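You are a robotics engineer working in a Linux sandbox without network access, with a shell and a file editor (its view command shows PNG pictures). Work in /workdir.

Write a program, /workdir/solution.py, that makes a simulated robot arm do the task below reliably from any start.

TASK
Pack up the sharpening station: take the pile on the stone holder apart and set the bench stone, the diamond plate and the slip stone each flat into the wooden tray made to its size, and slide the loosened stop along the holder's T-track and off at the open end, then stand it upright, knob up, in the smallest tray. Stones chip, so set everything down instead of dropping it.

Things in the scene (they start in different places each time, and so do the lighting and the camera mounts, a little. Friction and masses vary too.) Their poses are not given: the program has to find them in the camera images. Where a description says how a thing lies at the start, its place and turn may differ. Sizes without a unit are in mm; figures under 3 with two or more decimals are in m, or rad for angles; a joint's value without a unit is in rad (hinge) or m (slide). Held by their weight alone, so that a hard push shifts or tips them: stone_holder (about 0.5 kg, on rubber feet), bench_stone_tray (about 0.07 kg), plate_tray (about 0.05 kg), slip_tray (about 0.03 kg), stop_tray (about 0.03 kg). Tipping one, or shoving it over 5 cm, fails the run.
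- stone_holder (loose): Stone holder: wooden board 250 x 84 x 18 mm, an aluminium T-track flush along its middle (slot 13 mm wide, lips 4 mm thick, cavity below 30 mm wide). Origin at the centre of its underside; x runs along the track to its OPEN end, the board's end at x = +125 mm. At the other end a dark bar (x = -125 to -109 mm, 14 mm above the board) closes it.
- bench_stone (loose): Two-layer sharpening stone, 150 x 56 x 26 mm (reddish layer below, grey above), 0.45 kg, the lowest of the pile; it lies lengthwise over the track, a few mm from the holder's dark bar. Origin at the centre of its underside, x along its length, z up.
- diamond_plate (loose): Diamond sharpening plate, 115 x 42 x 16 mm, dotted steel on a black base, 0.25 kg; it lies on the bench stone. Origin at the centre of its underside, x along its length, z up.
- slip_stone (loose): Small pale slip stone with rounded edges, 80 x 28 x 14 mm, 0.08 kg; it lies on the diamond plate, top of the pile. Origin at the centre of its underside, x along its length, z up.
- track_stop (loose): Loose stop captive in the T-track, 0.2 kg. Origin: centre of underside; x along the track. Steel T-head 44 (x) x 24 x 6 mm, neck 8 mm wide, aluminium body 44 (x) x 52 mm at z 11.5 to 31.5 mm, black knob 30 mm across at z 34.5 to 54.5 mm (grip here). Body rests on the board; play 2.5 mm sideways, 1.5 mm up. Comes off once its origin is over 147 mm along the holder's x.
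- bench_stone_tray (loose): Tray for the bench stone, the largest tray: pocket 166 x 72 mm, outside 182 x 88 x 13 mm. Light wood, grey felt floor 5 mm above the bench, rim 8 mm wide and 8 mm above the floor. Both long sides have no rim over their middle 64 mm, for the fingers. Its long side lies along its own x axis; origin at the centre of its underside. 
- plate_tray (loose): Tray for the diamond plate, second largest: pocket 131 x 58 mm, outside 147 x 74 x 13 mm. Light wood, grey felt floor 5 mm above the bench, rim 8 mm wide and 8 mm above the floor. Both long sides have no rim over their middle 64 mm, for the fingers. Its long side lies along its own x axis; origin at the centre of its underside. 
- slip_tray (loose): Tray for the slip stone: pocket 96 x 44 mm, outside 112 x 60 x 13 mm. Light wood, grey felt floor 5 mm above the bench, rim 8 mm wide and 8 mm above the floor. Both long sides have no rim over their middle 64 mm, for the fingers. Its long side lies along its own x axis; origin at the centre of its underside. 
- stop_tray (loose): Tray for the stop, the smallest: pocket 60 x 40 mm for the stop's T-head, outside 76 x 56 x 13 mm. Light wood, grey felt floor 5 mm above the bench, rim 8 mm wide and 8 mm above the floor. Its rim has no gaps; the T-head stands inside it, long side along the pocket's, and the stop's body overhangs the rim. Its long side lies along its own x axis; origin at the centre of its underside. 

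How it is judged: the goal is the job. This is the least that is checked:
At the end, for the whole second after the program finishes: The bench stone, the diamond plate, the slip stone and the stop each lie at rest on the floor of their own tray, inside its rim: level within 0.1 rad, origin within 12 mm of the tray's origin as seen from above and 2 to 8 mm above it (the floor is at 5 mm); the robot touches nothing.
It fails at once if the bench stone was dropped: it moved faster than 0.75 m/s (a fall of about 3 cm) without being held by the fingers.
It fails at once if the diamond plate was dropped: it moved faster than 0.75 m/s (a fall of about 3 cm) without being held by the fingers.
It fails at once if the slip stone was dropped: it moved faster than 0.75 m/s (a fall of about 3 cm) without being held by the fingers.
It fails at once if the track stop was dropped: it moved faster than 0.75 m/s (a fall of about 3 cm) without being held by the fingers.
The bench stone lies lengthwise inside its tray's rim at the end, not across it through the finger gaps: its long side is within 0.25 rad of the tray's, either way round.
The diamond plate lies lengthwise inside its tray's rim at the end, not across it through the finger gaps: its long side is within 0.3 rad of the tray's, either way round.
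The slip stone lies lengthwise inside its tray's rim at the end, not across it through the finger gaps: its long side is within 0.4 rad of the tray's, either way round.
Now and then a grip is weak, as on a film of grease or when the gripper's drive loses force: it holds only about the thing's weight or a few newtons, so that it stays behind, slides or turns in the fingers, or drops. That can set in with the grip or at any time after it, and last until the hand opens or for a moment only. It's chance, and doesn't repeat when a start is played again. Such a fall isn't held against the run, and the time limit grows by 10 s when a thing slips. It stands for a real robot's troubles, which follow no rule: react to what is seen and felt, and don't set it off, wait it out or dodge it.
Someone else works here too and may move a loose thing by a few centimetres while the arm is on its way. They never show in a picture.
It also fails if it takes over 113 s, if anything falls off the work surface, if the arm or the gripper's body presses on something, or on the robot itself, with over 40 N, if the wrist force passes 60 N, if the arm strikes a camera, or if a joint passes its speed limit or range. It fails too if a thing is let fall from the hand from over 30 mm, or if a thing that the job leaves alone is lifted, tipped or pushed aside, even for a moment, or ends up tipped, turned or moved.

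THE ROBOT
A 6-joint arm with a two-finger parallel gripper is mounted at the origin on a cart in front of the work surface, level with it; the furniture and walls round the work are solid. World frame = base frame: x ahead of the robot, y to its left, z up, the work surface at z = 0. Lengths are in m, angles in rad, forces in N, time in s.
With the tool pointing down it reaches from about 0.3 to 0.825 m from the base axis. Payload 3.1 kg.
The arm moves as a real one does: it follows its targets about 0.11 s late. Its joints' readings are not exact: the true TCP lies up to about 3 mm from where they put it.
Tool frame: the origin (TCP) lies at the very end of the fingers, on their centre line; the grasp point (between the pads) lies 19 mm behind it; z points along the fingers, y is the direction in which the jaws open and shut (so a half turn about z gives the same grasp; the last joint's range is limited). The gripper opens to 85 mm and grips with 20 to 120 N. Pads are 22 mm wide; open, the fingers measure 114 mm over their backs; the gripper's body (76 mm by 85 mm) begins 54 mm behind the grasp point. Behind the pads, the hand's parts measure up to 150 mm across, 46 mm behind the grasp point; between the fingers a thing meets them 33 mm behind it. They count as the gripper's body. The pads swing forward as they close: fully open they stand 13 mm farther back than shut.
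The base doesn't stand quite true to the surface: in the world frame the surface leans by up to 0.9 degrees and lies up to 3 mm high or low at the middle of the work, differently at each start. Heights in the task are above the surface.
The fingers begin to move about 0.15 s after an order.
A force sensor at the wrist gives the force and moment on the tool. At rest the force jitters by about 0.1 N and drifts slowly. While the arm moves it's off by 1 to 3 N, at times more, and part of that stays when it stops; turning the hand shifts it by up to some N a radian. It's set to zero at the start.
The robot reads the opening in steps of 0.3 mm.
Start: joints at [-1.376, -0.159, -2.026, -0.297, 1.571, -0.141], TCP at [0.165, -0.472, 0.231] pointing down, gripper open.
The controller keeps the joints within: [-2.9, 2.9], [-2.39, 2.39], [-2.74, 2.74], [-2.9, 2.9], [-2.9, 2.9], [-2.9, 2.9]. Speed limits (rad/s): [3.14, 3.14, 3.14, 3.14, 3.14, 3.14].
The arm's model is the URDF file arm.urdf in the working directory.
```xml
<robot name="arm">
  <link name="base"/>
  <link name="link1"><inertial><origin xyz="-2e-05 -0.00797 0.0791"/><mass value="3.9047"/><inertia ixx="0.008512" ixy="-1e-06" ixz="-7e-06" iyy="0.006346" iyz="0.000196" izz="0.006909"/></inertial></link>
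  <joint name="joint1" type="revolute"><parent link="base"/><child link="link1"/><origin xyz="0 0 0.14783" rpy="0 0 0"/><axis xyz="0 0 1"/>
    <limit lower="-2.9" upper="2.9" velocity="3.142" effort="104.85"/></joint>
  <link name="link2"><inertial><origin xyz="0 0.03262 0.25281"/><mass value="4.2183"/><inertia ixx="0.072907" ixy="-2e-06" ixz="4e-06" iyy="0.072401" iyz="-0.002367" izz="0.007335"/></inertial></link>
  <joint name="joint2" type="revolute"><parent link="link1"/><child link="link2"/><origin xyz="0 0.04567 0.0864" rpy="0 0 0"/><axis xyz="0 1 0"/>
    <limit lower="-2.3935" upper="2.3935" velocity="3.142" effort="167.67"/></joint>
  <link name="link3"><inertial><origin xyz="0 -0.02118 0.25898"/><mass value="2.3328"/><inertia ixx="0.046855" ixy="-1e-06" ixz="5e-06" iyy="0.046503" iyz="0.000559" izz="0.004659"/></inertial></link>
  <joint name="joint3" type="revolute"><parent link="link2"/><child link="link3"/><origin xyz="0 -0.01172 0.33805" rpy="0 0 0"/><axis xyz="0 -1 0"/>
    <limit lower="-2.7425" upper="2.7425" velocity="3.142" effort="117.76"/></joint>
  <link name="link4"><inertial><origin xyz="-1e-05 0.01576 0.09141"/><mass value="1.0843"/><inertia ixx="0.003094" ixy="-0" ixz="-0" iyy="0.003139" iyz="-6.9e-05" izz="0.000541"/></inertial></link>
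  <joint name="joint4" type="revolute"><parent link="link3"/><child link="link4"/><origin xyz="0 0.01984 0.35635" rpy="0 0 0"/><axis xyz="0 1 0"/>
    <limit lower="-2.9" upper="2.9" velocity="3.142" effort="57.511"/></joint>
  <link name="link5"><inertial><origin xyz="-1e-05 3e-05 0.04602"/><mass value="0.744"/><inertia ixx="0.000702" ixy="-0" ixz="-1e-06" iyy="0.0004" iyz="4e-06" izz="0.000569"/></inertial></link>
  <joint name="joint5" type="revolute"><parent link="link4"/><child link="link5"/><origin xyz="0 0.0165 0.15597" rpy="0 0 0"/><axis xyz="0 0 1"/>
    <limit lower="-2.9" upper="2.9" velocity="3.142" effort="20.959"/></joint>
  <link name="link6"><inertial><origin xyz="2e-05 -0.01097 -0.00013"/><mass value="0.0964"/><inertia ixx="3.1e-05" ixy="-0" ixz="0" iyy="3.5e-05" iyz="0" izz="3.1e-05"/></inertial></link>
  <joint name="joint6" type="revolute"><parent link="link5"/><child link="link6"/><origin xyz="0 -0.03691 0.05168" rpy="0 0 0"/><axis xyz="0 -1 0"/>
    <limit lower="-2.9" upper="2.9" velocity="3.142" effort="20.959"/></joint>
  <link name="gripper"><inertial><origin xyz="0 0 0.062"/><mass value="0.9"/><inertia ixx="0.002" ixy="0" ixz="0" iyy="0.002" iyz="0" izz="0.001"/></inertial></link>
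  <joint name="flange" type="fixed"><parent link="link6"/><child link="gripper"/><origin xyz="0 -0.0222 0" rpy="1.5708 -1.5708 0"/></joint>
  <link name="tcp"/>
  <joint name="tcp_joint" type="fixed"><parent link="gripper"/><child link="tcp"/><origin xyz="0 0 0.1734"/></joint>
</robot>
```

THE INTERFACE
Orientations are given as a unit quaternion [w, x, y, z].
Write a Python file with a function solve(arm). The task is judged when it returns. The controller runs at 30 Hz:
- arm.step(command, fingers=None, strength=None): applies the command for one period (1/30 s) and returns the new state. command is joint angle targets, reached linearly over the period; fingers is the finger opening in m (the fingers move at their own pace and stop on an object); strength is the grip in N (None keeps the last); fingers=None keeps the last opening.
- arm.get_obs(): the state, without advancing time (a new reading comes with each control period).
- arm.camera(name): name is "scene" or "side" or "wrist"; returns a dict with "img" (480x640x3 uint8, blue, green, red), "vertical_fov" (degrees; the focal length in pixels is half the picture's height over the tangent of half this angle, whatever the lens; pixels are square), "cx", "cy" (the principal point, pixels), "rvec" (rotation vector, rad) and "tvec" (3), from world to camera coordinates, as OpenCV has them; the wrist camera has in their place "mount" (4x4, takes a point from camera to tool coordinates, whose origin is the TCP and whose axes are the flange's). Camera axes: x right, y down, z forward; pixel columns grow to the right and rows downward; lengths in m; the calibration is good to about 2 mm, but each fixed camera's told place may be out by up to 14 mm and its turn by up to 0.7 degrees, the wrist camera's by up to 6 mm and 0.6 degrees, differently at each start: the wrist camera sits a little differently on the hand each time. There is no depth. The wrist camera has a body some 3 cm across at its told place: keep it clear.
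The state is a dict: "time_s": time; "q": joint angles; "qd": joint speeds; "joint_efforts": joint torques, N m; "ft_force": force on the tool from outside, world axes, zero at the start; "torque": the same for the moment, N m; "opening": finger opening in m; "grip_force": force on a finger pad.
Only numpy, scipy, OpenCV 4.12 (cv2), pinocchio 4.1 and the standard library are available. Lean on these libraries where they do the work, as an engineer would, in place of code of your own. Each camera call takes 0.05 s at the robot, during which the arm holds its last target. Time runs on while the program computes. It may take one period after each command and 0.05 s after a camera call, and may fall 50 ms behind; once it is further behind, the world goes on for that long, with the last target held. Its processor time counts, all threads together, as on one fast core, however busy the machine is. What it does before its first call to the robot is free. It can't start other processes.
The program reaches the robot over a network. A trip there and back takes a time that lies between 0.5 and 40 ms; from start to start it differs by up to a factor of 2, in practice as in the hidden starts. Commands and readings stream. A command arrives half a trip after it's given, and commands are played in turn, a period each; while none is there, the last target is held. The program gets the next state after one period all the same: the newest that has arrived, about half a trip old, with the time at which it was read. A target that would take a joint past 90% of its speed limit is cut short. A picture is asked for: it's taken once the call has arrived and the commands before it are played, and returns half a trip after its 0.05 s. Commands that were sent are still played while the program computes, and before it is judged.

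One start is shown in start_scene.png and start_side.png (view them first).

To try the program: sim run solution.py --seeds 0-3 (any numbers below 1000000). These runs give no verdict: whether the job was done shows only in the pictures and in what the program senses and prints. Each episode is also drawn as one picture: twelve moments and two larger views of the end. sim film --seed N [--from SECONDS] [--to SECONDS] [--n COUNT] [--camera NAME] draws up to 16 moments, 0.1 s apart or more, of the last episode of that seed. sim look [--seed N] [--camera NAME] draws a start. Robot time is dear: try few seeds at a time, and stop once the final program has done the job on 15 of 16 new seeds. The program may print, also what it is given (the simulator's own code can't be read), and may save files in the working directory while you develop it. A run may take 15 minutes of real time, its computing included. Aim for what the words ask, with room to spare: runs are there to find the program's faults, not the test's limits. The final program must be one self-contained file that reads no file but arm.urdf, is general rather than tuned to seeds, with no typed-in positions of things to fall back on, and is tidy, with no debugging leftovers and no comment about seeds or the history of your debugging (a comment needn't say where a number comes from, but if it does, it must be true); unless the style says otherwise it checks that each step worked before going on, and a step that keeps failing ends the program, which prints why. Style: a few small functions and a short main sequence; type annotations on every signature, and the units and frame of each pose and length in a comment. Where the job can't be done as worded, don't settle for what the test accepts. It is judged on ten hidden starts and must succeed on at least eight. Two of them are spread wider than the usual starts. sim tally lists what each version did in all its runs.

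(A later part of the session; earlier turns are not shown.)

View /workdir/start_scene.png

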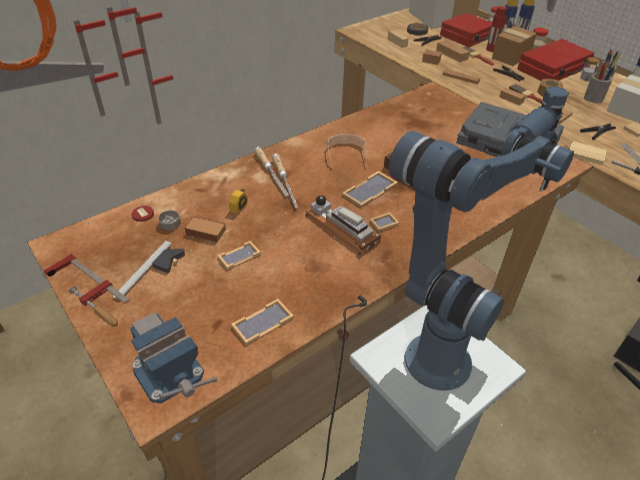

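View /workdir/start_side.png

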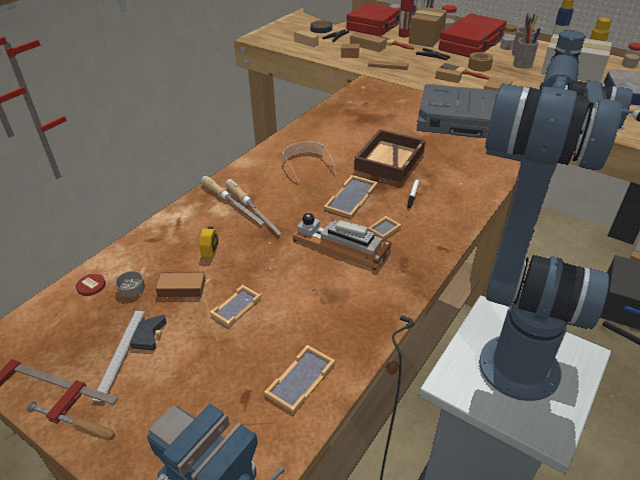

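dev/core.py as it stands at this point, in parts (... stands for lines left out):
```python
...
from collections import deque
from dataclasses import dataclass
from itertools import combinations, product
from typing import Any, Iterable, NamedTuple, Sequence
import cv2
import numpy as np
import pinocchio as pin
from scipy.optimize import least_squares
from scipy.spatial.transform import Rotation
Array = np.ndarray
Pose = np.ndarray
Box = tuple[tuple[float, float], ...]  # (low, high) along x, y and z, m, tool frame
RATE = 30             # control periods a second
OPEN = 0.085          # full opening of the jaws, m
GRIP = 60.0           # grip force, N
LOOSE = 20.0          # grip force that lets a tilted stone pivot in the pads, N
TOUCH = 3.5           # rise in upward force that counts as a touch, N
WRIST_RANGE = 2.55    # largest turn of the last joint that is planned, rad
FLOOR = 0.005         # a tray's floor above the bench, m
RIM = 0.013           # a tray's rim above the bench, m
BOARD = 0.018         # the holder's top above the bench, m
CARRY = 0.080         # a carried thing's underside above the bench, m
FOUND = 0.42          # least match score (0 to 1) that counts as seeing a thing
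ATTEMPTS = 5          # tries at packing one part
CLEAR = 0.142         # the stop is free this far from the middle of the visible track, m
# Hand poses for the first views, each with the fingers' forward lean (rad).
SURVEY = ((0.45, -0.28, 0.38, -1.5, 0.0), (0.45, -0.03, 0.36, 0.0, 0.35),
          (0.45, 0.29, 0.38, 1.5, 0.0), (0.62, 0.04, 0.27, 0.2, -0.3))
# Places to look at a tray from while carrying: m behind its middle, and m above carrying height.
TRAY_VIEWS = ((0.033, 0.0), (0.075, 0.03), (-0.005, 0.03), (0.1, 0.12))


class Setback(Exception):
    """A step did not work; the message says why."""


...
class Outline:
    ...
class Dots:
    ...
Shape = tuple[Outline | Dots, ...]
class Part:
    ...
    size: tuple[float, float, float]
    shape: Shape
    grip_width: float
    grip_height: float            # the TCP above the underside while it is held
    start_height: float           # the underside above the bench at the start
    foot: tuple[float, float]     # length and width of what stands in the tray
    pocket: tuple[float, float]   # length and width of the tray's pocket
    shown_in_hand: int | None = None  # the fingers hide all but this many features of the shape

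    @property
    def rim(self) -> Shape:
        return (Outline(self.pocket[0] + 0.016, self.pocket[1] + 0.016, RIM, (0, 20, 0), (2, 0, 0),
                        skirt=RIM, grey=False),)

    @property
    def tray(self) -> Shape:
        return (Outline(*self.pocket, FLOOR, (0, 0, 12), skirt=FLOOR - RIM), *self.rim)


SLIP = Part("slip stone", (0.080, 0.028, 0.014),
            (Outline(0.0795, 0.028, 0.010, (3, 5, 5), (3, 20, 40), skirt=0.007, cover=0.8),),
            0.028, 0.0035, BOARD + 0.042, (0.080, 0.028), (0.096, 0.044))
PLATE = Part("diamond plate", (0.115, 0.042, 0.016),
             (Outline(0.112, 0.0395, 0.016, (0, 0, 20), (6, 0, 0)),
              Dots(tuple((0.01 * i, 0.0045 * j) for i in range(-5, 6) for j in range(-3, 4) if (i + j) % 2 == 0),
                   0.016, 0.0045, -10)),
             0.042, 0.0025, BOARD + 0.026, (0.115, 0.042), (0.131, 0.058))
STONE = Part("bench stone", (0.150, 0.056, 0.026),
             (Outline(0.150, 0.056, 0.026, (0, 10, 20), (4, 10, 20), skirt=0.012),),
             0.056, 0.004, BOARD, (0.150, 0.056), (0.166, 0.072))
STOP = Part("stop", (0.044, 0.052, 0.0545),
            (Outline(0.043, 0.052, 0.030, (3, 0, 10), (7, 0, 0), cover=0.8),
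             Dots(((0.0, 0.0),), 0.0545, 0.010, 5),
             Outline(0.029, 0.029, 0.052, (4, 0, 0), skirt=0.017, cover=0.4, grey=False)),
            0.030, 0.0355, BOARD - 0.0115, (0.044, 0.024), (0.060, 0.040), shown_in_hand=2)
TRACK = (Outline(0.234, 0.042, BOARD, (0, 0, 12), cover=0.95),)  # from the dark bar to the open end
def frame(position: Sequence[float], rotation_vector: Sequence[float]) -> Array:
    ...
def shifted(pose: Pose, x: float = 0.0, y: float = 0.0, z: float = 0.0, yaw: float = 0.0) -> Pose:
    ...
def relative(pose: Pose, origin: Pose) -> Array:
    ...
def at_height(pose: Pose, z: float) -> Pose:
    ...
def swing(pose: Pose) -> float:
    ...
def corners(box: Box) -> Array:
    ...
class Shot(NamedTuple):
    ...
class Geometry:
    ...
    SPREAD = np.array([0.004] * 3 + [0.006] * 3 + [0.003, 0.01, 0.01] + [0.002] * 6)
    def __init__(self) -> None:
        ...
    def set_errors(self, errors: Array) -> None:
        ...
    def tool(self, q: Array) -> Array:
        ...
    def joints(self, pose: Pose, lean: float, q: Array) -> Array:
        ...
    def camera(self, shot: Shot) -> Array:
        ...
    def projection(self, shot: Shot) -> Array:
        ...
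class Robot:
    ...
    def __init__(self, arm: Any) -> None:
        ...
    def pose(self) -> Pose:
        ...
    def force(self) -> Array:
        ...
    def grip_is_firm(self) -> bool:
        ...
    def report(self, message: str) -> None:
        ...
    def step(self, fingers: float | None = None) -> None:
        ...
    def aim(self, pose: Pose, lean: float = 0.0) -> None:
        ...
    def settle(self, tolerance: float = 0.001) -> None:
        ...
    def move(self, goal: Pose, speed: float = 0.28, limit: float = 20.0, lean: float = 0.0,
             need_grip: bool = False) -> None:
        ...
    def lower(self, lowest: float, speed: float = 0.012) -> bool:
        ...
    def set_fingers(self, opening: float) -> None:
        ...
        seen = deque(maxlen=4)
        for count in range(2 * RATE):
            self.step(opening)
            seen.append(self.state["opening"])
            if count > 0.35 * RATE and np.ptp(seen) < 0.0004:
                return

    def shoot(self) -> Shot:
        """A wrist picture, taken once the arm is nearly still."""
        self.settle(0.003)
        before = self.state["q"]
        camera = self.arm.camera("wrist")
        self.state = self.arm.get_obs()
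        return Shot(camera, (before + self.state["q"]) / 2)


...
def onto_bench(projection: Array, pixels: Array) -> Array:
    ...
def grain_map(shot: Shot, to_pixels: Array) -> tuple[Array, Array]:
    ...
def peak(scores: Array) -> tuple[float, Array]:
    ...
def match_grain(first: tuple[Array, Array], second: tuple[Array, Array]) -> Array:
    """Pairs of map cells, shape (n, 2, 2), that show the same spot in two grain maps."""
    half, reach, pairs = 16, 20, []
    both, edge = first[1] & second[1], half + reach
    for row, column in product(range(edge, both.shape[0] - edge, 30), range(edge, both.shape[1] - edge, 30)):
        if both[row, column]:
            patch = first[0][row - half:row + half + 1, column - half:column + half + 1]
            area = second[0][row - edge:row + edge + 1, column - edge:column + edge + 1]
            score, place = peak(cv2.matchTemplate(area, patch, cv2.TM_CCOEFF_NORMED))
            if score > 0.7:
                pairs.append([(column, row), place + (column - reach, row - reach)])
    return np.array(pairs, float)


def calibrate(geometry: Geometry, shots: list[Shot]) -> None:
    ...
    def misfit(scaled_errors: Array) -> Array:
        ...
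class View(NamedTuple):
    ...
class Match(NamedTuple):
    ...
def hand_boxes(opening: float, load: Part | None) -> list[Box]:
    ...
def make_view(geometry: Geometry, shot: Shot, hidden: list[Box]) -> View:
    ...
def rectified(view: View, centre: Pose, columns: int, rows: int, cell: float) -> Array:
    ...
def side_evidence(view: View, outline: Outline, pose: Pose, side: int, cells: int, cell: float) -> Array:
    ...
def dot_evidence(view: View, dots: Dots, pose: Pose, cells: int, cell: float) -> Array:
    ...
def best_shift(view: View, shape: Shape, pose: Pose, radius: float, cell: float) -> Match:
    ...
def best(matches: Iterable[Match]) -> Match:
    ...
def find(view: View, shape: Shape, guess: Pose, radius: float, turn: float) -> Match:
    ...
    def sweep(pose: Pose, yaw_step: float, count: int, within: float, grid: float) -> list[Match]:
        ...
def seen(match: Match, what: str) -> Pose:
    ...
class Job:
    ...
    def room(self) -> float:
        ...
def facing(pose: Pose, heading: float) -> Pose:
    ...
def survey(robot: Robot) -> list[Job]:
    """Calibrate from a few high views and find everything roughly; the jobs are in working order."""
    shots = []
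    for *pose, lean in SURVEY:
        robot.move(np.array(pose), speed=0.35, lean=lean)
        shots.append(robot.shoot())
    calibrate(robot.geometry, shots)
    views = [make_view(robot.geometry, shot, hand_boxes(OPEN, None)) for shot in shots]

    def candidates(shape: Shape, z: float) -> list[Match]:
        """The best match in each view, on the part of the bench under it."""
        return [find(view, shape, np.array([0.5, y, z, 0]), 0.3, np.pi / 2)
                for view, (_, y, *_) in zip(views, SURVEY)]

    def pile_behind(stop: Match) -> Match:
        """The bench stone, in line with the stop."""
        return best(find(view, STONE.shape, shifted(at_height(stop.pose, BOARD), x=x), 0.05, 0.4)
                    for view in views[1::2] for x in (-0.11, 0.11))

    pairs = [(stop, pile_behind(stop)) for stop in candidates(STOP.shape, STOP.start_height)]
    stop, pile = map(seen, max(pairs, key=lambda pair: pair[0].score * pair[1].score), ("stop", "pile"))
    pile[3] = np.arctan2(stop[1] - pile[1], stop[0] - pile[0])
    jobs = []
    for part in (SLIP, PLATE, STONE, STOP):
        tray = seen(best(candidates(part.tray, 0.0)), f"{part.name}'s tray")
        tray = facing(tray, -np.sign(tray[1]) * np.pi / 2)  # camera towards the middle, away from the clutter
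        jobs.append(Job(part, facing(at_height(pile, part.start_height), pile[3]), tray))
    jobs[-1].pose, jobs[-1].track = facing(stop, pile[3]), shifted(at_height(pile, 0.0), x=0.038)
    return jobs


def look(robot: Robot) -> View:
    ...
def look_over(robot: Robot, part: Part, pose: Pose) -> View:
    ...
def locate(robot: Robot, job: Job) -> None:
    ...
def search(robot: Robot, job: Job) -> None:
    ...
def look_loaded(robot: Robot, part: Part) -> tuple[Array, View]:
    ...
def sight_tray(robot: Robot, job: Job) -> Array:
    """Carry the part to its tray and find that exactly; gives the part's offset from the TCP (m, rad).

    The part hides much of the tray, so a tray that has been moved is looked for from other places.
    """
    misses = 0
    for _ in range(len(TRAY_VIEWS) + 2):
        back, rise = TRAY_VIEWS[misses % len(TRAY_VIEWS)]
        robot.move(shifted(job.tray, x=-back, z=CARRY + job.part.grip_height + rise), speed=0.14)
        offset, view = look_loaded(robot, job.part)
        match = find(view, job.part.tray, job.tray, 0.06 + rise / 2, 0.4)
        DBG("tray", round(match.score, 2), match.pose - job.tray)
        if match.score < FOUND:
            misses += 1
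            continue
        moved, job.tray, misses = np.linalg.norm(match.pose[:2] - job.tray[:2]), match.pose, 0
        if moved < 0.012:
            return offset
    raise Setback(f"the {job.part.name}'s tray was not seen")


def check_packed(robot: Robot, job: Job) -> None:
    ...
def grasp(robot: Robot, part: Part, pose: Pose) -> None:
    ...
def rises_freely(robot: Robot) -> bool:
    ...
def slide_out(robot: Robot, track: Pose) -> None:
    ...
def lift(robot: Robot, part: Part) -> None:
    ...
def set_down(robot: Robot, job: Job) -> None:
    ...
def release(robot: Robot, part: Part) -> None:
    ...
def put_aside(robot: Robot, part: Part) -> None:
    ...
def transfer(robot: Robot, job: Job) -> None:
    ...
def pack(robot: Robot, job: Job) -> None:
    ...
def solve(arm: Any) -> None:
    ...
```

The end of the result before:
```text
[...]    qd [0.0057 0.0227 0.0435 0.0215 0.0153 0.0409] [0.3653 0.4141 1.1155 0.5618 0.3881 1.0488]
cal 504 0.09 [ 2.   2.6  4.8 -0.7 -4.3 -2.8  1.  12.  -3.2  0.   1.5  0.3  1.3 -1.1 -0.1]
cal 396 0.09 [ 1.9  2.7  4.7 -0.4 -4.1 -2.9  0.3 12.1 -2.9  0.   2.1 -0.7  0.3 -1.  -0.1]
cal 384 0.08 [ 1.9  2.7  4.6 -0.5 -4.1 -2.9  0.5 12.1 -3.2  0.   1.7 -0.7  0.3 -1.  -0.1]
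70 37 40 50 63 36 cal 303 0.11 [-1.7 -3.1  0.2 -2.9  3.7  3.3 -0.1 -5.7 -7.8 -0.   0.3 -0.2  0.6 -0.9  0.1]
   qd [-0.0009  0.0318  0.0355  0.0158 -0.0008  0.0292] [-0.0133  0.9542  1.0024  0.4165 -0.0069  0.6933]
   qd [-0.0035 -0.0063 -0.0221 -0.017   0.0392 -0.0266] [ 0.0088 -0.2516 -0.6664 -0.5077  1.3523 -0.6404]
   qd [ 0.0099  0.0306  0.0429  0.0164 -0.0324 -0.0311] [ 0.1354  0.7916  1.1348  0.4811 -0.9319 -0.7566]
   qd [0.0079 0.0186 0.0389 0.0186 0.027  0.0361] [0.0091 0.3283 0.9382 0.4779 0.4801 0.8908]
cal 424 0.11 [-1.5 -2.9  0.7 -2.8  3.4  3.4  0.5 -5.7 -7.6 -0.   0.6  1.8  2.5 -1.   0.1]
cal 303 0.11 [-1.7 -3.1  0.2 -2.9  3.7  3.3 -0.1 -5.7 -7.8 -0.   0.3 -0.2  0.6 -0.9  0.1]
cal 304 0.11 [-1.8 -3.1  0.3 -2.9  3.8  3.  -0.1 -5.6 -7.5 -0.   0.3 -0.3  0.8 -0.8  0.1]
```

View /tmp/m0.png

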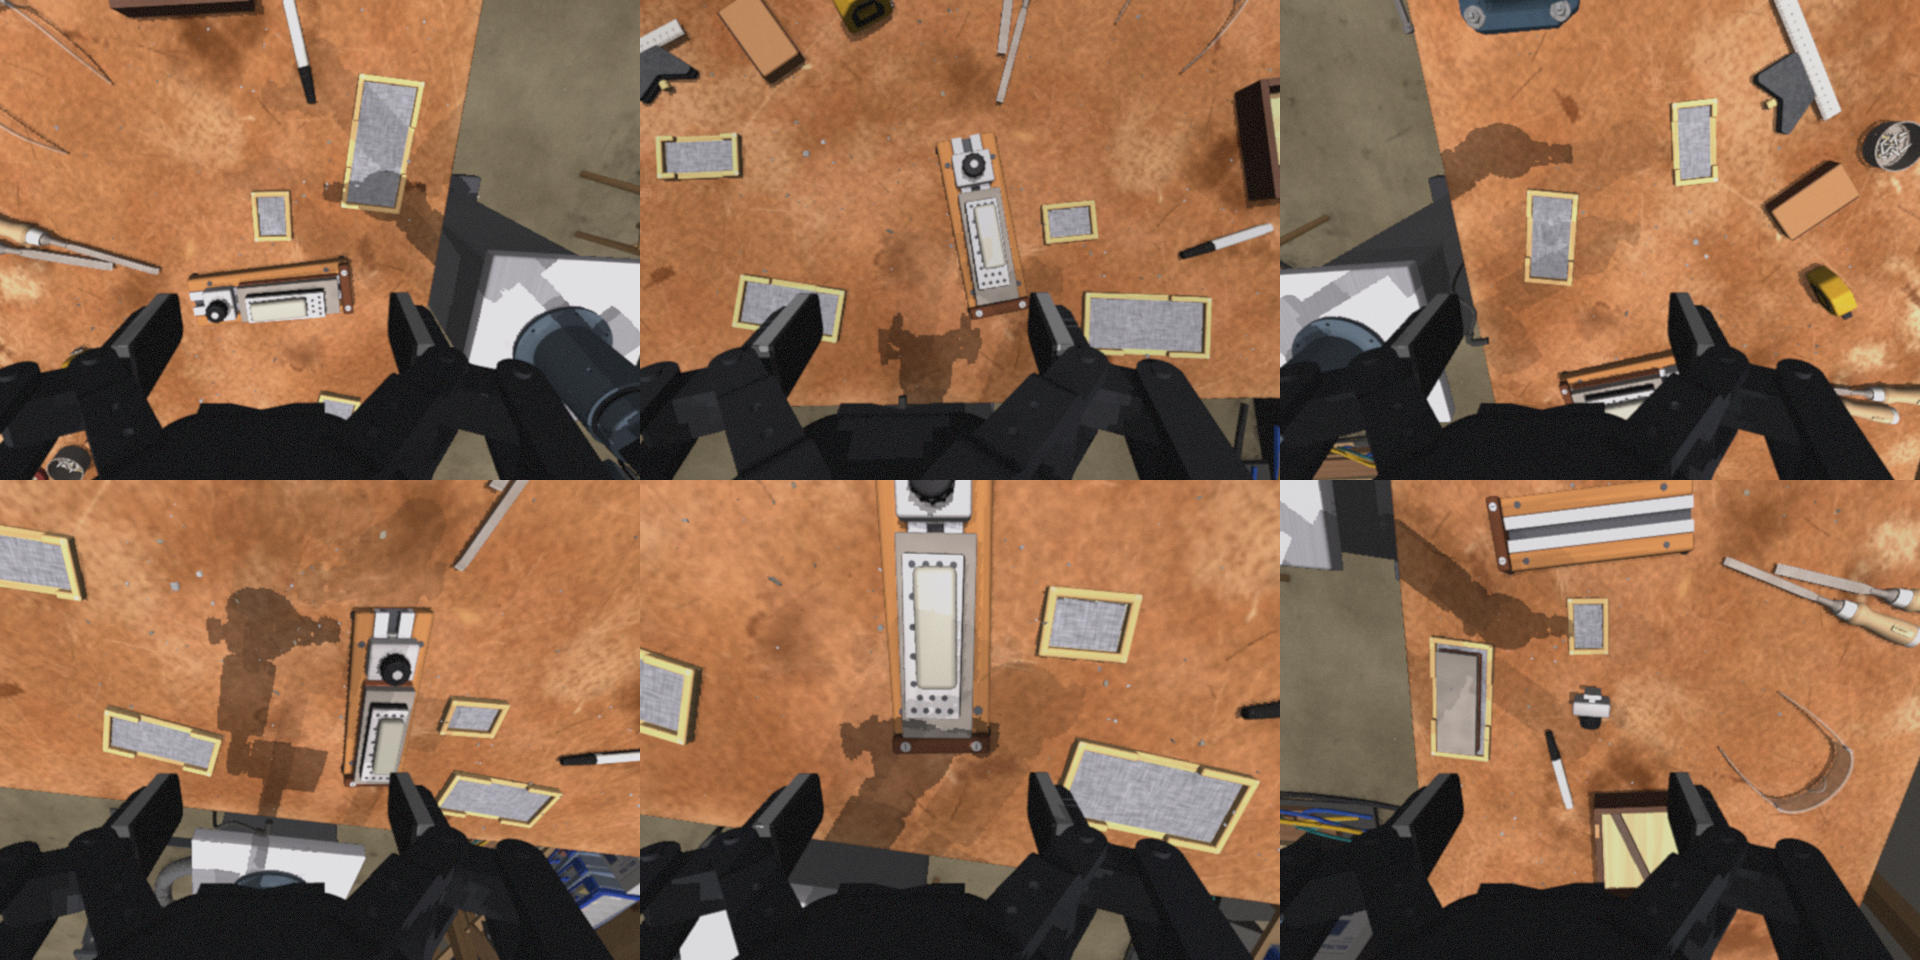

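```bash
cd /workdir; python3 - <<'E'
s=open('dev/core.py').read()
def rep(a,b):
    global s
    assert a in s,a
    s=s.replace(a,b)
rep('''    def shoot(self) -> Shot:
        """A wrist picture, taken once the arm is nearly still."""
        self.settle(0.003)''','''    def shoot(self, tolerance: float = 0.0025) -> Shot:
        """A wrist picture, taken once the arm has settled to within `tolerance` m."""
        self.settle(tolerance)''')
rep("shots.append(robot.shoot())","shots.append(robot.shoot(0.0006))")
rep("half, reach, pairs = 16, 20, []","half, reach, pairs = 16, 26, []  # a patch's half size and its largest shift, in cells")
rep("""    shown_in_hand: int | None = None  # the fingers hide all but this many features of the shape
""","""    hover: float = CARRY          # the underside above the bench on arriving at the tray
    shown_in_hand: int = 2        # the fingers hide all but this many features of the shape
""")
rep("shown_in_hand=2)","hover=0.042)")
rep("z=CARRY + job.part.grip_height + rise","z=job.part.hover + job.part.grip_height + rise")
rep("m above carrying height","m above the part's hover height")
rep("(0.075, 0.03), (-0.005, 0.03)","(-0.005, 0.04), (0.075, 0.04)")
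rep("CARRY = 0.080         # a carried thing's underside above the bench, m","CARRY = 0.080         # a lifted thing's underside above the bench, m")
open('dev/core.py','w').write(s)
E
grep -v 'DBG' dev/core.py > solution.py; cat solution.py; awk 'length>120' solution.py
```

```text
"""Pack up the sharpening station: three stones and the track stop, each into its own tray.

Units are m, rad, N and s throughout. Frames:
  bench frame  the base frame, leaned and raised so that the work surface is z = 0;
  tool frame   origin at the TCP, z along the fingers, y across the jaws, camera on the +x side;
  own frame    a thing's origin (centre of its underside), x along its length, z up.
A Pose is [x, y, z, yaw] in the bench frame. For a thing it gives its own frame; for the hand it
gives the TCP, with the fingers pointing down and the tool's x axis at that yaw.
"""
from collections import deque
from dataclasses import dataclass
from itertools import combinations, product
from typing import Any, Iterable, NamedTuple, Sequence

import cv2
import numpy as np
import pinocchio as pin
from scipy.optimize import least_squares
from scipy.spatial.transform import Rotation

Array = np.ndarray
Pose = np.ndarray
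Box = tuple[tuple[float, float], ...]  # (low, high) along x, y and z, m, tool frame

RATE = 30             # control periods a second
OPEN = 0.085          # full opening of the jaws, m
GRIP = 60.0           # grip force, N
LOOSE = 20.0          # grip force that lets a tilted stone pivot in the pads, N
TOUCH = 3.5           # rise in upward force that counts as a touch, N
WRIST_RANGE = 2.55    # largest turn of the last joint that is planned, rad
FLOOR = 0.005         # a tray's floor above the bench, m
RIM = 0.013           # a tray's rim above the bench, m
BOARD = 0.018         # the holder's top above the bench, m
CARRY = 0.080         # a lifted thing's underside above the bench, m
FOUND = 0.42          # least match score (0 to 1) that counts as seeing a thing
ATTEMPTS = 5          # tries at packing one part
CLEAR = 0.142         # the stop is free this far from the middle of the visible track, m
# Hand poses for the first views, each with the fingers' forward lean (rad).
SURVEY = ((0.45, -0.28, 0.38, -1.5, 0.0), (0.45, -0.03, 0.36, 0.0, 0.35),
          (0.45, 0.29, 0.38, 1.5, 0.0), (0.62, 0.04, 0.27, 0.2, -0.3))
# Places to look at a tray from while carrying: m behind its middle, and m above the part's hover height.
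TRAY_VIEWS = ((0.033, 0.0), (-0.005, 0.04), (0.075, 0.04), (0.1, 0.12))


class Setback(Exception):
    """A step did not work; the message says why."""


# ---------------------------------------------------------------- what the things look like

@dataclass(frozen=True)
class Outline:
    """A level rectangle of visible edges, centred on a thing's z axis (m, own frame).

    `rise` and `fall` weigh a step up or down, going outward, in the picture's three channels:
    log green (brightness), log red/green and log green/blue. Shadows hardly alter the last two.
    """
    length: float
    width: float
    height: float
    rise: tuple[float, float, float]
    fall: tuple[float, float, float] = (0, 0, 0)
    skirt: float = 0.0   # the edge shows this much lower on a side that faces the camera
    cover: float = 0.9   # share of each side that is straight enough to use
    grey: bool = True    # the inside is grey rather than wood-coloured


@dataclass(frozen=True)
class Dots:
    """Round dots on a level face: their (x, y), the face's height and their size (m, own frame)."""
    places: tuple[tuple[float, float], ...]
    height: float
    diameter: float
    gain: float  # weighs how much brighter a dot is than its surroundings; negative for dark dots


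Shape = tuple[Outline | Dots, ...]


@dataclass(frozen=True)
class Part:
    """A thing to be packed, and its tray. Lengths in m, own frame."""
    name: str
    size: tuple[float, float, float]
    shape: Shape
    grip_width: float
    grip_height: float            # the TCP above the underside while it is held
    start_height: float           # the underside above the bench at the start
    foot: tuple[float, float]     # length and width of what stands in the tray
    pocket: tuple[float, float]   # length and width of the tray's pocket
    hover: float = CARRY          # the underside above the bench on arriving at the tray
    shown_in_hand: int = 2        # the fingers hide all but this many features of the shape

    @property
    def rim(self) -> Shape:
        return (Outline(self.pocket[0] + 0.016, self.pocket[1] + 0.016, RIM, (0, 20, 0), (2, 0, 0),
                        skirt=RIM, grey=False),)

    @property
    def tray(self) -> Shape:
        return (Outline(*self.pocket, FLOOR, (0, 0, 12), skirt=FLOOR - RIM), *self.rim)


SLIP = Part("slip stone", (0.080, 0.028, 0.014),
            (Outline(0.0795, 0.028, 0.010, (3, 5, 5), (3, 20, 40), skirt=0.007, cover=0.8),),
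            0.028, 0.0035, BOARD + 0.042, (0.080, 0.028), (0.096, 0.044))
PLATE = Part("diamond plate", (0.115, 0.042, 0.016),
             (Outline(0.112, 0.0395, 0.016, (0, 0, 20), (6, 0, 0)),
              Dots(tuple((0.01 * i, 0.0045 * j) for i in range(-5, 6) for j in range(-3, 4) if (i + j) % 2 == 0),
                   0.016, 0.0045, -10)),
             0.042, 0.0025, BOARD + 0.026, (0.115, 0.042), (0.131, 0.058))
STONE = Part("bench stone", (0.150, 0.056, 0.026),
             (Outline(0.150, 0.056, 0.026, (0, 10, 20), (4, 10, 20), skirt=0.012),),
             0.056, 0.004, BOARD, (0.150, 0.056), (0.166, 0.072))
STOP = Part("stop", (0.044, 0.052, 0.0545),
            (Outline(0.043, 0.052, 0.030, (3, 0, 10), (7, 0, 0), cover=0.8),
             Dots(((0.0, 0.0),), 0.0545, 0.010, 5),
             Outline(0.029, 0.029, 0.052, (4, 0, 0), skirt=0.017, cover=0.4, grey=False)),
            0.030, 0.0355, BOARD - 0.0115, (0.044, 0.024), (0.060, 0.040), hover=0.042)
TRACK = (Outline(0.234, 0.042, BOARD, (0, 0, 12), cover=0.95),)  # from the dark bar to the open end


# ---------------------------------------------------------------- geometry

def frame(position: Sequence[float], rotation_vector: Sequence[float]) -> Array:
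    """4x4 transform from a position (m) and a rotation vector (rad)."""
    return pin.SE3(pin.exp3(np.array(rotation_vector, float)), np.array(position, float)).homogeneous


def shifted(pose: Pose, x: float = 0.0, y: float = 0.0, z: float = 0.0, yaw: float = 0.0) -> Pose:
    """The pose moved along its own heading (x), to its left (y) and up (z), m, and turned, rad."""
    c, s = np.cos(pose[3]), np.sin(pose[3])
    return pose + [c * x - s * y, s * x + c * y, z, yaw]


def relative(pose: Pose, origin: Pose) -> Array:
    """[x, y, z, yaw] of a pose seen from another (m, rad), with the yaw taken either way round."""
    c, s = np.cos(origin[3]), np.sin(origin[3])
    x, y, z, yaw = pose - origin
    return np.array([c * x + s * y, c * y - s * x, z, (yaw + np.pi / 2) % np.pi - np.pi / 2])


def at_height(pose: Pose, z: float) -> Pose:
    """The pose at z m above the bench."""
    return np.array([pose[0], pose[1], z, pose[3]])


def swing(pose: Pose) -> float:
    """Roughly the first joint's angle (rad) with the hand at this pose."""
    return np.arctan2(pose[1], pose[0]) - 0.13


def corners(box: Box) -> Array:
    """The box's eight corners as homogeneous columns (m)."""
    return np.array(list(product(*box, [1.0]))).T


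# ---------------------------------------------------------------- the robot

class Shot(NamedTuple):
    """A wrist picture as the camera gave it, with the joint angles (rad) it was taken at."""
    camera: dict[str, Any]
    q: Array


class Geometry:
    """The arm's kinematics and the camera's mount, with the errors found by calibration."""

    # Expected size of each error: mount shift (m) and turn (rad), bench height (m) and lean (rad),
    # joint offsets (rad).
    SPREAD = np.array([0.004] * 3 + [0.006] * 3 + [0.003, 0.01, 0.01] + [0.002] * 6)

    def __init__(self) -> None:
        self.model = pin.buildModelFromUrdf("arm.urdf")
        self.data = self.model.createData()
        self.tcp = self.model.getFrameId("tcp")
        self.set_errors(np.zeros(len(self.SPREAD)))

    def set_errors(self, errors: Array) -> None:
        """Errors as listed at SPREAD; the bench's height is that 0.5 m ahead of the base."""
        self.mount_error = frame(errors[:3], errors[3:6])
        bench = frame([0.5, 0, errors[6]], [errors[7], errors[8], 0]) @ frame([-0.5, 0, 0], [0, 0, 0])
        self.bench_from_base = np.linalg.inv(bench)
        self.joint_offsets = errors[9:]

    def tool(self, q: Array) -> Array:
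        """4x4, tool frame to bench frame, at the joint readings q."""
        pin.framesForwardKinematics(self.model, self.data, q + self.joint_offsets)
        return self.bench_from_base @ self.data.oMf[self.tcp].homogeneous

    def joints(self, pose: Pose, lean: float, q: Array) -> Array:
        """Joint angles near q for a hand pose, the fingers leaning forward by `lean` rad."""
        goal = frame(pose[:3], [0, 0, pose[3]]) @ frame([0] * 3, [np.pi, 0, 0]) @ frame([0] * 3, [0, lean, 0])
        q = np.array([swing(pose), *q[1:5], swing(pose) - pose[3]])
        for _ in range(30):
            error = pin.log6(pin.SE3(np.linalg.inv(self.tool(q)) @ goal)).vector
            if np.linalg.norm(error) < 1e-5:
                if np.all(np.abs(q) < self.model.upperPositionLimit - 0.03):
                    return q
                break
            jacobian = pin.computeFrameJacobian(self.model, self.data, q + self.joint_offsets, self.tcp)
            q = q + np.clip(np.linalg.solve(jacobian, error), -0.3, 0.3)
        raise Setback(f"the arm cannot reach {pose.round(3)}")

    def camera(self, shot: Shot) -> Array:
        """4x4, camera frame to bench frame."""
        return self.tool(shot.q) @ shot.camera["mount"] @ self.mount_error

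    def projection(self, shot: Shot) -> Array:
        """3x4, bench frame (m) to pixels."""
        camera = shot.camera
        focal = camera["img"].shape[0] / 2 / np.tan(np.radians(camera["vertical_fov"]) / 2)
        lens = np.array([[focal, 0, camera["cx"]], [0, focal, camera["cy"]], [0, 0, 1]])
        return lens @ np.linalg.inv(self.camera(shot))[:3]


class Robot:
    """Straight, force-guarded moves of the hand, and the fingers."""

    def __init__(self, arm: Any) -> None:
        self.geometry = Geometry()
        self.arm = arm
        self.state = arm.get_obs()
        self.q = np.array(self.state["q"])                      # joint targets, rad
        self.forces = deque([self.state["ft_force"]], maxlen=3)  # latest wrist forces, N, world axes
        self.target = self.pose()                               # hand pose last ordered
        self.lean = 0.0                                         # its forward lean, rad
        self.strength = GRIP                                    # grip force ordered, N
        self.held: Part | None = None

    def pose(self) -> Pose:
        """The hand's measured pose, with the yaw counted on through the last joint's range."""
        tool = self.geometry.tool(self.state["q"])
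        rough = self.state["q"][0] - self.state["q"][5]
        yaw = rough + (np.arctan2(tool[1, 0], tool[0, 0]) - rough + np.pi) % (2 * np.pi) - np.pi
        return np.append(tool[:3, 3], yaw)

    def force(self) -> Array:
        """The wrist force (N, world axes) without single-sample spikes."""
        return np.median(self.forces, axis=0)

    def grip_is_firm(self) -> bool:
        """Whether the pads press with most of the ordered force."""
        return self.state["grip_force"] > 0.6 * self.strength

    def report(self, message: str) -> None:
        """Print a line of progress."""
        print(f"{self.state['time_s']:5.1f} s  {message}")

    def step(self, fingers: float | None = None) -> None:
        """One control period towards the joint targets; `fingers` is a new opening, m."""
        self.state = self.arm.step(self.q, fingers, self.strength)
        self.forces.append(self.state["ft_force"])
        if self.held and self.state["opening"] < self.held.grip_width - 0.006:
            self.held = None
            raise Setback("it slipped out of the fingers")

    def aim(self, pose: Pose, lean: float = 0.0) -> None:
        """One control period towards a hand pose close to the last."""
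        self.q = self.geometry.joints(pose, lean, self.q)
        self.target, self.lean = pose, lean
        self.step()

    def settle(self, tolerance: float = 0.001) -> None:
        """Wait until the TCP is within `tolerance` m of its target and nearly still."""
        for _ in range(RATE):
            self.step()
            if (np.linalg.norm((self.pose() - self.target)[:3]) < tolerance
                    and np.abs(self.state["qd"]).max() < 15 * tolerance):
                return

    def move(self, goal: Pose, speed: float = 0.28, limit: float = 20.0, lean: float = 0.0,
             need_grip: bool = False) -> None:
        """Go straight to a hand pose at a mean `speed` m/s, ending with the given `lean` (rad).

        Stops if the force changes by `limit` N or, with `need_grip`, if the grip weakens.
        """
        start, start_lean, rest = self.target, self.lean, self.force()
        distance = np.linalg.norm((goal - start)[:3])
        turn = np.abs(self.geometry.joints(goal, lean, self.q) - self.q).max()
        steps = int(RATE * max(distance / speed, turn / 1.2, 2.8 * np.sqrt(distance), 0.3))
        for t in np.arange(1, steps + 1) / steps:
            share = t ** 3 * (10 - 15 * t + 6 * t * t)
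            self.aim(start + share * (goal - start), start_lean + share * (lean - start_lean))
            if np.linalg.norm(self.force() - rest) > limit:
                self.aim(self.pose(), self.lean)
                raise Setback("the hand met something on its way")
            if need_grip and not self.grip_is_firm():
                raise Setback("the grip has weakened")

    def lower(self, lowest: float, speed: float = 0.012) -> bool:
        """Go down at `speed` m/s to a TCP height of `lowest` m; True if a touch ended it sooner."""
        rest = self.force()[2]
        while self.target[2] > lowest:
            self.aim(at_height(self.target, max(lowest, self.target[2] - speed / RATE)))
            if self.force()[2] > rest + TOUCH:
                self.aim(at_height(self.target, self.pose()[2] + 0.0005))  # ease the pressure
                return True
        return False

    def set_fingers(self, opening: float) -> None:
        """Order an opening (m) and wait until the fingers have stopped."""
        seen = deque(maxlen=4)
        for count in range(2 * RATE):
            self.step(opening)
            seen.append(self.state["opening"])
            if count > 0.35 * RATE and np.ptp(seen) < 0.0004:
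                return

    def shoot(self, tolerance: float = 0.0025) -> Shot:
        """A wrist picture, taken once the arm has settled to within `tolerance` m."""
        self.settle(tolerance)
        before = self.state["q"]
        camera = self.arm.camera("wrist")
        self.state = self.arm.get_obs()
        return Shot(camera, (before + self.state["q"]) / 2)


# ---------------------------------------------------------------- calibration
< truncated lines 320-452 >
... *= inside[..., 1] + inside[..., 2] < 0.48
    sums = cv2.boxFilter(cv2.merge([strength, visible]), -1, (1, 2 * run + 1), normalize=False)
    return np.rot90(sums[run:run + 2 * cells + 1], -side) * cell


def dot_evidence(view: View, dots: Dots, pose: Pose, cells: int, cell: float) -> Array:
    """The same as side_evidence for a pattern of dots, each counting as an edge round its rim."""
    places = np.round(np.array(dots.places) / cell).astype(int)
    small, large = (2 * round(share * dots.diameter / cell) + 1 for share in (0.42, 0.9))
    margin = np.abs(places).max(axis=0) + large
    patch = rectified(view, shifted(pose, z=dots.height), *(margin + cells), cell)
    core, around = cv2.blur(patch, (small, small)), cv2.blur(patch, (large, large))
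    visible = (core[..., 3] > 0.99).astype(np.float32)
    strength = np.maximum(dots.gain * (core[..., 0] - around[..., 0]), 0)
    evidence, size = cv2.merge([visible * strength / (1 + strength), visible]), 2 * cells + 1
    return np.pi * dots.diameter * sum(evidence[y:y + size, x:x + size] for x, y in places + margin)


def best_shift(view: View, shape: Shape, pose: Pose, radius: float, cell: float) -> Match:
    """The best match at the pose's yaw within `radius` m of it, on a grid of `cell` m.

    Every group of evidence has to agree. The two ends form one group, as one is often out of sight.
    """
    cells, groups = int(np.ceil(radius / cell)), []
    for feature in shape:
        if isinstance(feature, Dots):
            groups += [dot_evidence(view, feature, pose, cells, cell)] * 2
        else:
            front, left, back, right = (side_evidence(view, feature, pose, side, cells, cell) for side in range(4))
            groups += [front + back, left, right]
    scores = [group[..., 0] / (group[..., 1] + 0.002) for group in groups]
    score, place = peak(0.7 * np.mean(scores, axis=0) + 0.3 * np.min(scores, axis=0))
    return Match(score, shifted(pose, *((place - cells) * cell)))


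def best(matches: Iterable[Match]) -> Match:
    """The match with the highest score."""
    return max(matches, key=lambda match: match.score)


def find(view: View, shape: Shape, guess: Pose, radius: float, turn: float) -> Match:
    """The best match at the guess's height, within `radius` m and `turn` rad of it, coarse to fine."""
    cell = float(np.clip(radius / 50, 0.0015, 0.004))
    step = min(3 * cell / shape[0].length, 0.2)

    def sweep(pose: Pose, yaw_step: float, count: int, within: float, grid: float) -> list[Match]:
        return [best_shift(view, shape, shifted(pose, yaw=k * yaw_step), within, grid)
                for k in range(-count, count + 1)]

    rough = sorted(sweep(guess, step, int(np.ceil(turn / step)), radius, cell), key=lambda match: -match.score)
    near = best(match for start in rough[:3] for match in sweep(start.pose, step / 3, 2, 2 * cell, 0.001))
    return best(sweep(near.pose, step / 12, 3, 0.0015, 0.0005))


def seen(match: Match, what: str) -> Pose:
    """The match's pose, provided that it is good enough."""
    if match.score < FOUND:
        raise Setback(f"the {what} was not seen (best score {match.score:.2f})")
    return match.pose


# ---------------------------------------------------------------- looking

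@dataclass
class Job:
    """Where a part and its tray were last seen. The yaws are those the hand is to take there."""
    part: Part
    pose: Pose
    tray: Pose
    track: Pose | None = None  # while the part is captive: the track's middle, heading to the open end

    def room(self) -> float:
        """The least gap (m) between the part's foot and its tray's rim; negative if they overlap."""
        x, y, _, yaw = relative(self.pose, self.tray)
        footprint = np.abs([[np.cos(yaw), np.sin(yaw)], [np.sin(yaw), np.cos(yaw)]]) @ self.part.foot
        return float(np.min((self.part.pocket - footprint) / 2 - np.abs([x, y])))


def facing(pose: Pose, heading: float) -> Pose:
    """The pose or its half turn: the one nearest to `heading` (rad) that the wrist can reach."""
    yaws = [yaw for yaw in pose[3] + np.pi * np.arange(-3, 4) if abs(yaw - swing(pose)) < WRIST_RANGE]
    return np.append(pose[:3], min(yaws, key=lambda yaw: abs(yaw - heading)))


def survey(robot: Robot) -> list[Job]:
    """Calibrate from a few high views and find everything roughly; the jobs are in working order."""
    shots = []
    for *pose, lean in SURVEY:
        robot.move(np.array(pose), speed=0.35, lean=lean)
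        shots.append(robot.shoot(0.0006))
    calibrate(robot.geometry, shots)
    views = [make_view(robot.geometry, shot, hand_boxes(OPEN, None)) for shot in shots]

    def candidates(shape: Shape, z: float) -> list[Match]:
        """The best match in each view, on the part of the bench under it."""
        return [find(view, shape, np.array([0.5, y, z, 0]), 0.3, np.pi / 2)
                for view, (_, y, *_) in zip(views, SURVEY)]

    def pile_behind(stop: Match) -> Match:
        """The bench stone, in line with the stop."""
        return best(find(view, STONE.shape, shifted(at_height(stop.pose, BOARD), x=x), 0.05, 0.4)
                    for view in views[1::2] for x in (-0.11, 0.11))

    pairs = [(stop, pile_behind(stop)) for stop in candidates(STOP.shape, STOP.start_height)]
    stop, pile = map(seen, max(pairs, key=lambda pair: pair[0].score * pair[1].score), ("stop", "pile"))
    pile[3] = np.arctan2(stop[1] - pile[1], stop[0] - pile[0])
    jobs = []
    for part in (SLIP, PLATE, STONE, STOP):
        tray = seen(best(candidates(part.tray, 0.0)), f"{part.name}'s tray")
        tray = facing(tray, -np.sign(tray[1]) * np.pi / 2)  # camera towards the middle, away from the clutter
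        jobs.append(Job(part, facing(at_height(pile, part.start_height), pile[3]), tray))
    jobs[-1].pose, jobs[-1].track = facing(stop, pile[3]), shifted(at_height(pile, 0.0), x=0.038)
    return jobs


def look(robot: Robot) -> View:
    """What the wrist camera sees past the empty hand."""
    return make_view(robot.geometry, robot.shoot(), hand_boxes(robot.state["opening"], None))


def look_over(robot: Robot, part: Part, pose: Pose) -> View:
    """The view from close above a part that lies at `pose`."""
    robot.move(shifted(pose, x=-0.04, z=part.size[2] + 0.095))
    return look(robot)


def locate(robot: Robot, job: Job) -> None:
    """Find the part, and the track that holds it, exactly; follow it if it has been moved."""
    robot.step(OPEN)
    for _ in range(3):
        guess, view = job.pose, look_over(robot, job.part, job.pose)
        job.pose = facing(seen(find(view, job.part.shape, guess, 0.06, 0.45), job.part.name), guess[3])
        if np.linalg.norm(job.pose[:2] - guess[:2]) < 0.025:
            break
    if job.track is not None:
        job.track = seen(find(view, TRACK, job.track, 0.07, 0.3), "track")
        along, beside, *_ = relative(job.pose, job.track)
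        if along > CLEAR or abs(beside) > 0.01:
            job.track = None
        else:
            job.pose[2:] = STOP.start_height, job.track[3]


def search(robot: Robot, job: Job) -> None:
    """Find a part that was lost near the hand, on whichever level it has come to rest."""
    part, around = job.part, robot.pose()
    levels = {0.0, FLOOR, RIM, BOARD, min(PLATE.start_height, part.start_height), part.start_height}
    robot.set_fingers(OPEN)
    robot.move(at_height(robot.target, max(robot.target[2], 0.12)))
    for height, radius in ((0.26, 0.15), (0.38, 0.25)):
        robot.move(at_height(around, height))
        view = look(robot)
        rough = best(find(view, part.shape, at_height(around, z), radius, np.pi / 2) for z in (FLOOR, max(levels)))
        if rough.score > FOUND + 0.15:
            break
    guess = facing(seen(rough, part.name), around[3])
    view = look_over(robot, part, guess)
    job.pose = seen(best(find(view, part.shape, at_height(guess, z), 0.03, 0.15) for z in levels), part.name)


def look_loaded(robot: Robot, part: Part) -> tuple[Array, View]:
    """The held part's [x, y, z, yaw] from the TCP (m, rad), and the view past it."""
    shot, hand, opening = robot.shoot(), robot.pose(), robot.state["opening"]
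    nominal = shifted(hand, z=-part.grip_height)
    view = make_view(robot.geometry, shot, hand_boxes(opening, None))
    match = best(find(view, part.shape[:part.shown_in_hand], shifted(nominal, z=-sag), 0.012, 0.05)
                 for sag in (0.0, 0.005, 0.01))
    offset = relative(match.pose if match.score > FOUND else nominal, hand)
    return offset, make_view(robot.geometry, shot, hand_boxes(opening, part))


def sight_tray(robot: Robot, job: Job) -> Array:
    """Carry the part to its tray and find that exactly; gives the part's offset from the TCP (m, rad).

    The part hides much of the tray, so a tray that has been moved is looked for from other places.
    """
    misses = 0
    for _ in range(len(TRAY_VIEWS) + 2):
        back, rise = TRAY_VIEWS[misses % len(TRAY_VIEWS)]
        robot.move(shifted(job.tray, x=-back, z=job.part.hover + job.part.grip_height + rise), speed=0.14)
        offset, view = look_loaded(robot, job.part)
        match = find(view, job.part.tray, job.tray, 0.06 + rise / 2, 0.4)
        if match.score < FOUND:
            misses += 1
            continue
        moved, job.tray, misses = np.linalg.norm(match.pose[:2] - job.tray[:2]), match.pose, 0
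        if moved < 0.012:
            return offset
    raise Setback(f"the {job.part.name}'s tray was not seen")


def check_packed(robot: Robot, job: Job) -> None:
    """Look that the part stands inside its tray's pocket."""
    part = job.part
    view = look_over(robot, part, at_height(job.tray, FLOOR))
    job.tray = seen(find(view, part.rim, job.tray, 0.04, 0.2), f"{part.name}'s tray")
    job.pose = seen(find(view, part.shape, at_height(job.tray, FLOOR), 0.03, 0.3), part.name)
    if job.room() < 0:
        raise Setback(f"it overlaps the rim by {-1000 * job.room():.0f} mm")
    robot.report(f"the {part.name} is in its tray, {1000 * job.room():.0f} mm clear of the rim")


# ---------------------------------------------------------------- handling

def grasp(robot: Robot, part: Part, pose: Pose) -> None:
    """Grip the part that lies at `pose` across its middle, after a last look that it is still there."""
    robot.move(shifted(pose, z=part.size[2] + 0.016), speed=0.08, limit=10.0)
    view = look(robot)
    here, nearby = find(view, part.shape, pose, 0.002, 0.02), find(view, part.shape, pose, 0.05, 0.3)
    if nearby.score > here.score + 0.1:
        raise Setback("it has moved")
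    robot.step(min(OPEN, part.grip_width + 0.026))
    robot.move(shifted(pose, z=part.size[2] + 0.002), limit=6.0)
    if robot.lower(pose[2] + part.grip_height, speed=0.02):
        if robot.target[2] > pose[2] + part.size[2] - 0.006:
            raise Setback("the fingers met something beside it")
        robot.move(shifted(robot.target, z=0.0015))
    robot.settle()
    robot.strength = GRIP
    robot.set_fingers(0.0)
    if abs(robot.state["opening"] - part.grip_width) > 0.005:
        raise Setback(f"the fingers closed to {1000 * robot.state['opening']:.0f} mm")
    robot.held = part


def rises_freely(robot: Robot) -> bool:
    """Raise the held stop a little; if the holder's weight comes with it, go back down."""
    start, rest = robot.target, robot.force()[2]
    robot.move(shifted(start, z=0.006), speed=0.015)
    robot.settle()
    if robot.force()[2] > rest - 1.8:
        return True
    robot.move(start, speed=0.015)
    return False


def slide_out(robot: Robot, track: Pose) -> None:
    """Slide the held stop along the track until it is off the open end."""
    along = relative(robot.target, track)[0]
    robot.move(shifted(at_height(track, robot.target[2] + 0.0008), x=along), limit=12.0)  # middle of its play
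    for _ in range(3):
        robot.move(shifted(robot.target, x=max(CLEAR + 0.007 - along, 0.01)), speed=0.04, limit=15.0)
        along = relative(robot.pose(), track)[0] + look_loaded(robot, STOP)[0][0]
        if along > CLEAR and rises_freely(robot):
            return
    raise Setback("it does not come off the track")


def lift(robot: Robot, part: Part) -> None:
    """Raise the held part to carrying height, giving up at once if the grip weakens."""
    height = max(CARRY + part.grip_height, robot.target[2] + 0.015)
    robot.move(at_height(robot.target, height), speed=0.07, limit=25.0, need_grip=True)


def set_down(robot: Robot, job: Job) -> None:
    """Lower the held part onto its tray's floor.

    If it lands high, the tray may have been moved, so the part is lifted for another look.
    If it lands high again it hangs tilted, and is pressed flat in a loose grip.
    """
    for attempt in range(2):
        if attempt:
            lift(robot, job.part)
        x, y, z, yaw = sight_tray(robot, job)
        hand = shifted(shifted(job.tray, yaw=-yaw), -x, -y, FLOOR - z)
        robot.move(shifted(hand, z=0.015), speed=0.08, limit=10.0)
        robot.settle()
        if not robot.lower(hand[2] - 0.02):
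            raise Setback("the tray's floor was not felt")
        if robot.target[2] < hand[2] + 0.005 or not robot.grip_is_firm():
            return
    robot.strength = LOOSE
    robot.set_fingers(0.0)
    robot.lower(hand[2])


def release(robot: Robot, part: Part) -> None:
    """Let go of a part that is supported from below."""
    robot.held = None
    robot.set_fingers(part.grip_width + 0.018)


def put_aside(robot: Robot, part: Part) -> None:
    """After a setback, stand a part that is still in the hand on whatever is under it."""
    if robot.held:
        robot.held = None
        robot.aim(robot.pose())
        robot.lower(0.002, speed=0.025)
        release(robot, part)


def transfer(robot: Robot, job: Job) -> None:
    """Take the part from where it lies and leave it in its tray."""
    locate(robot, job)
    grasp(robot, job.part, job.pose)
    if job.track is not None:
        slide_out(robot, job.track)
        job.track = None
    lift(robot, job.part)
    set_down(robot, job)
    release(robot, job.part)


def pack(robot: Robot, job: Job) -> None:
    """Pack one part, finding it anew and starting over whenever a step goes wrong."""
    for attempt in range(ATTEMPTS):
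        try:
            if attempt:
                search(robot, job)
            if job.room() < 0:
                transfer(robot, job)
            check_packed(robot, job)
            return
        except Setback as setback:
            robot.report(f"{job.part.name}: {setback}")
            put_aside(robot, job.part)
    raise Setback(f"the {job.part.name} was not packed in {ATTEMPTS} attempts")


def solve(arm: Any) -> None:
    """Survey the bench, then pack the pile from the top down, and the stop last."""
    cv2.setNumThreads(1)
    robot = Robot(arm)
    try:
        for job in survey(robot):
            pack(robot, job)
    except Setback as setback:
        robot.report(f"giving up: {setback}")
```

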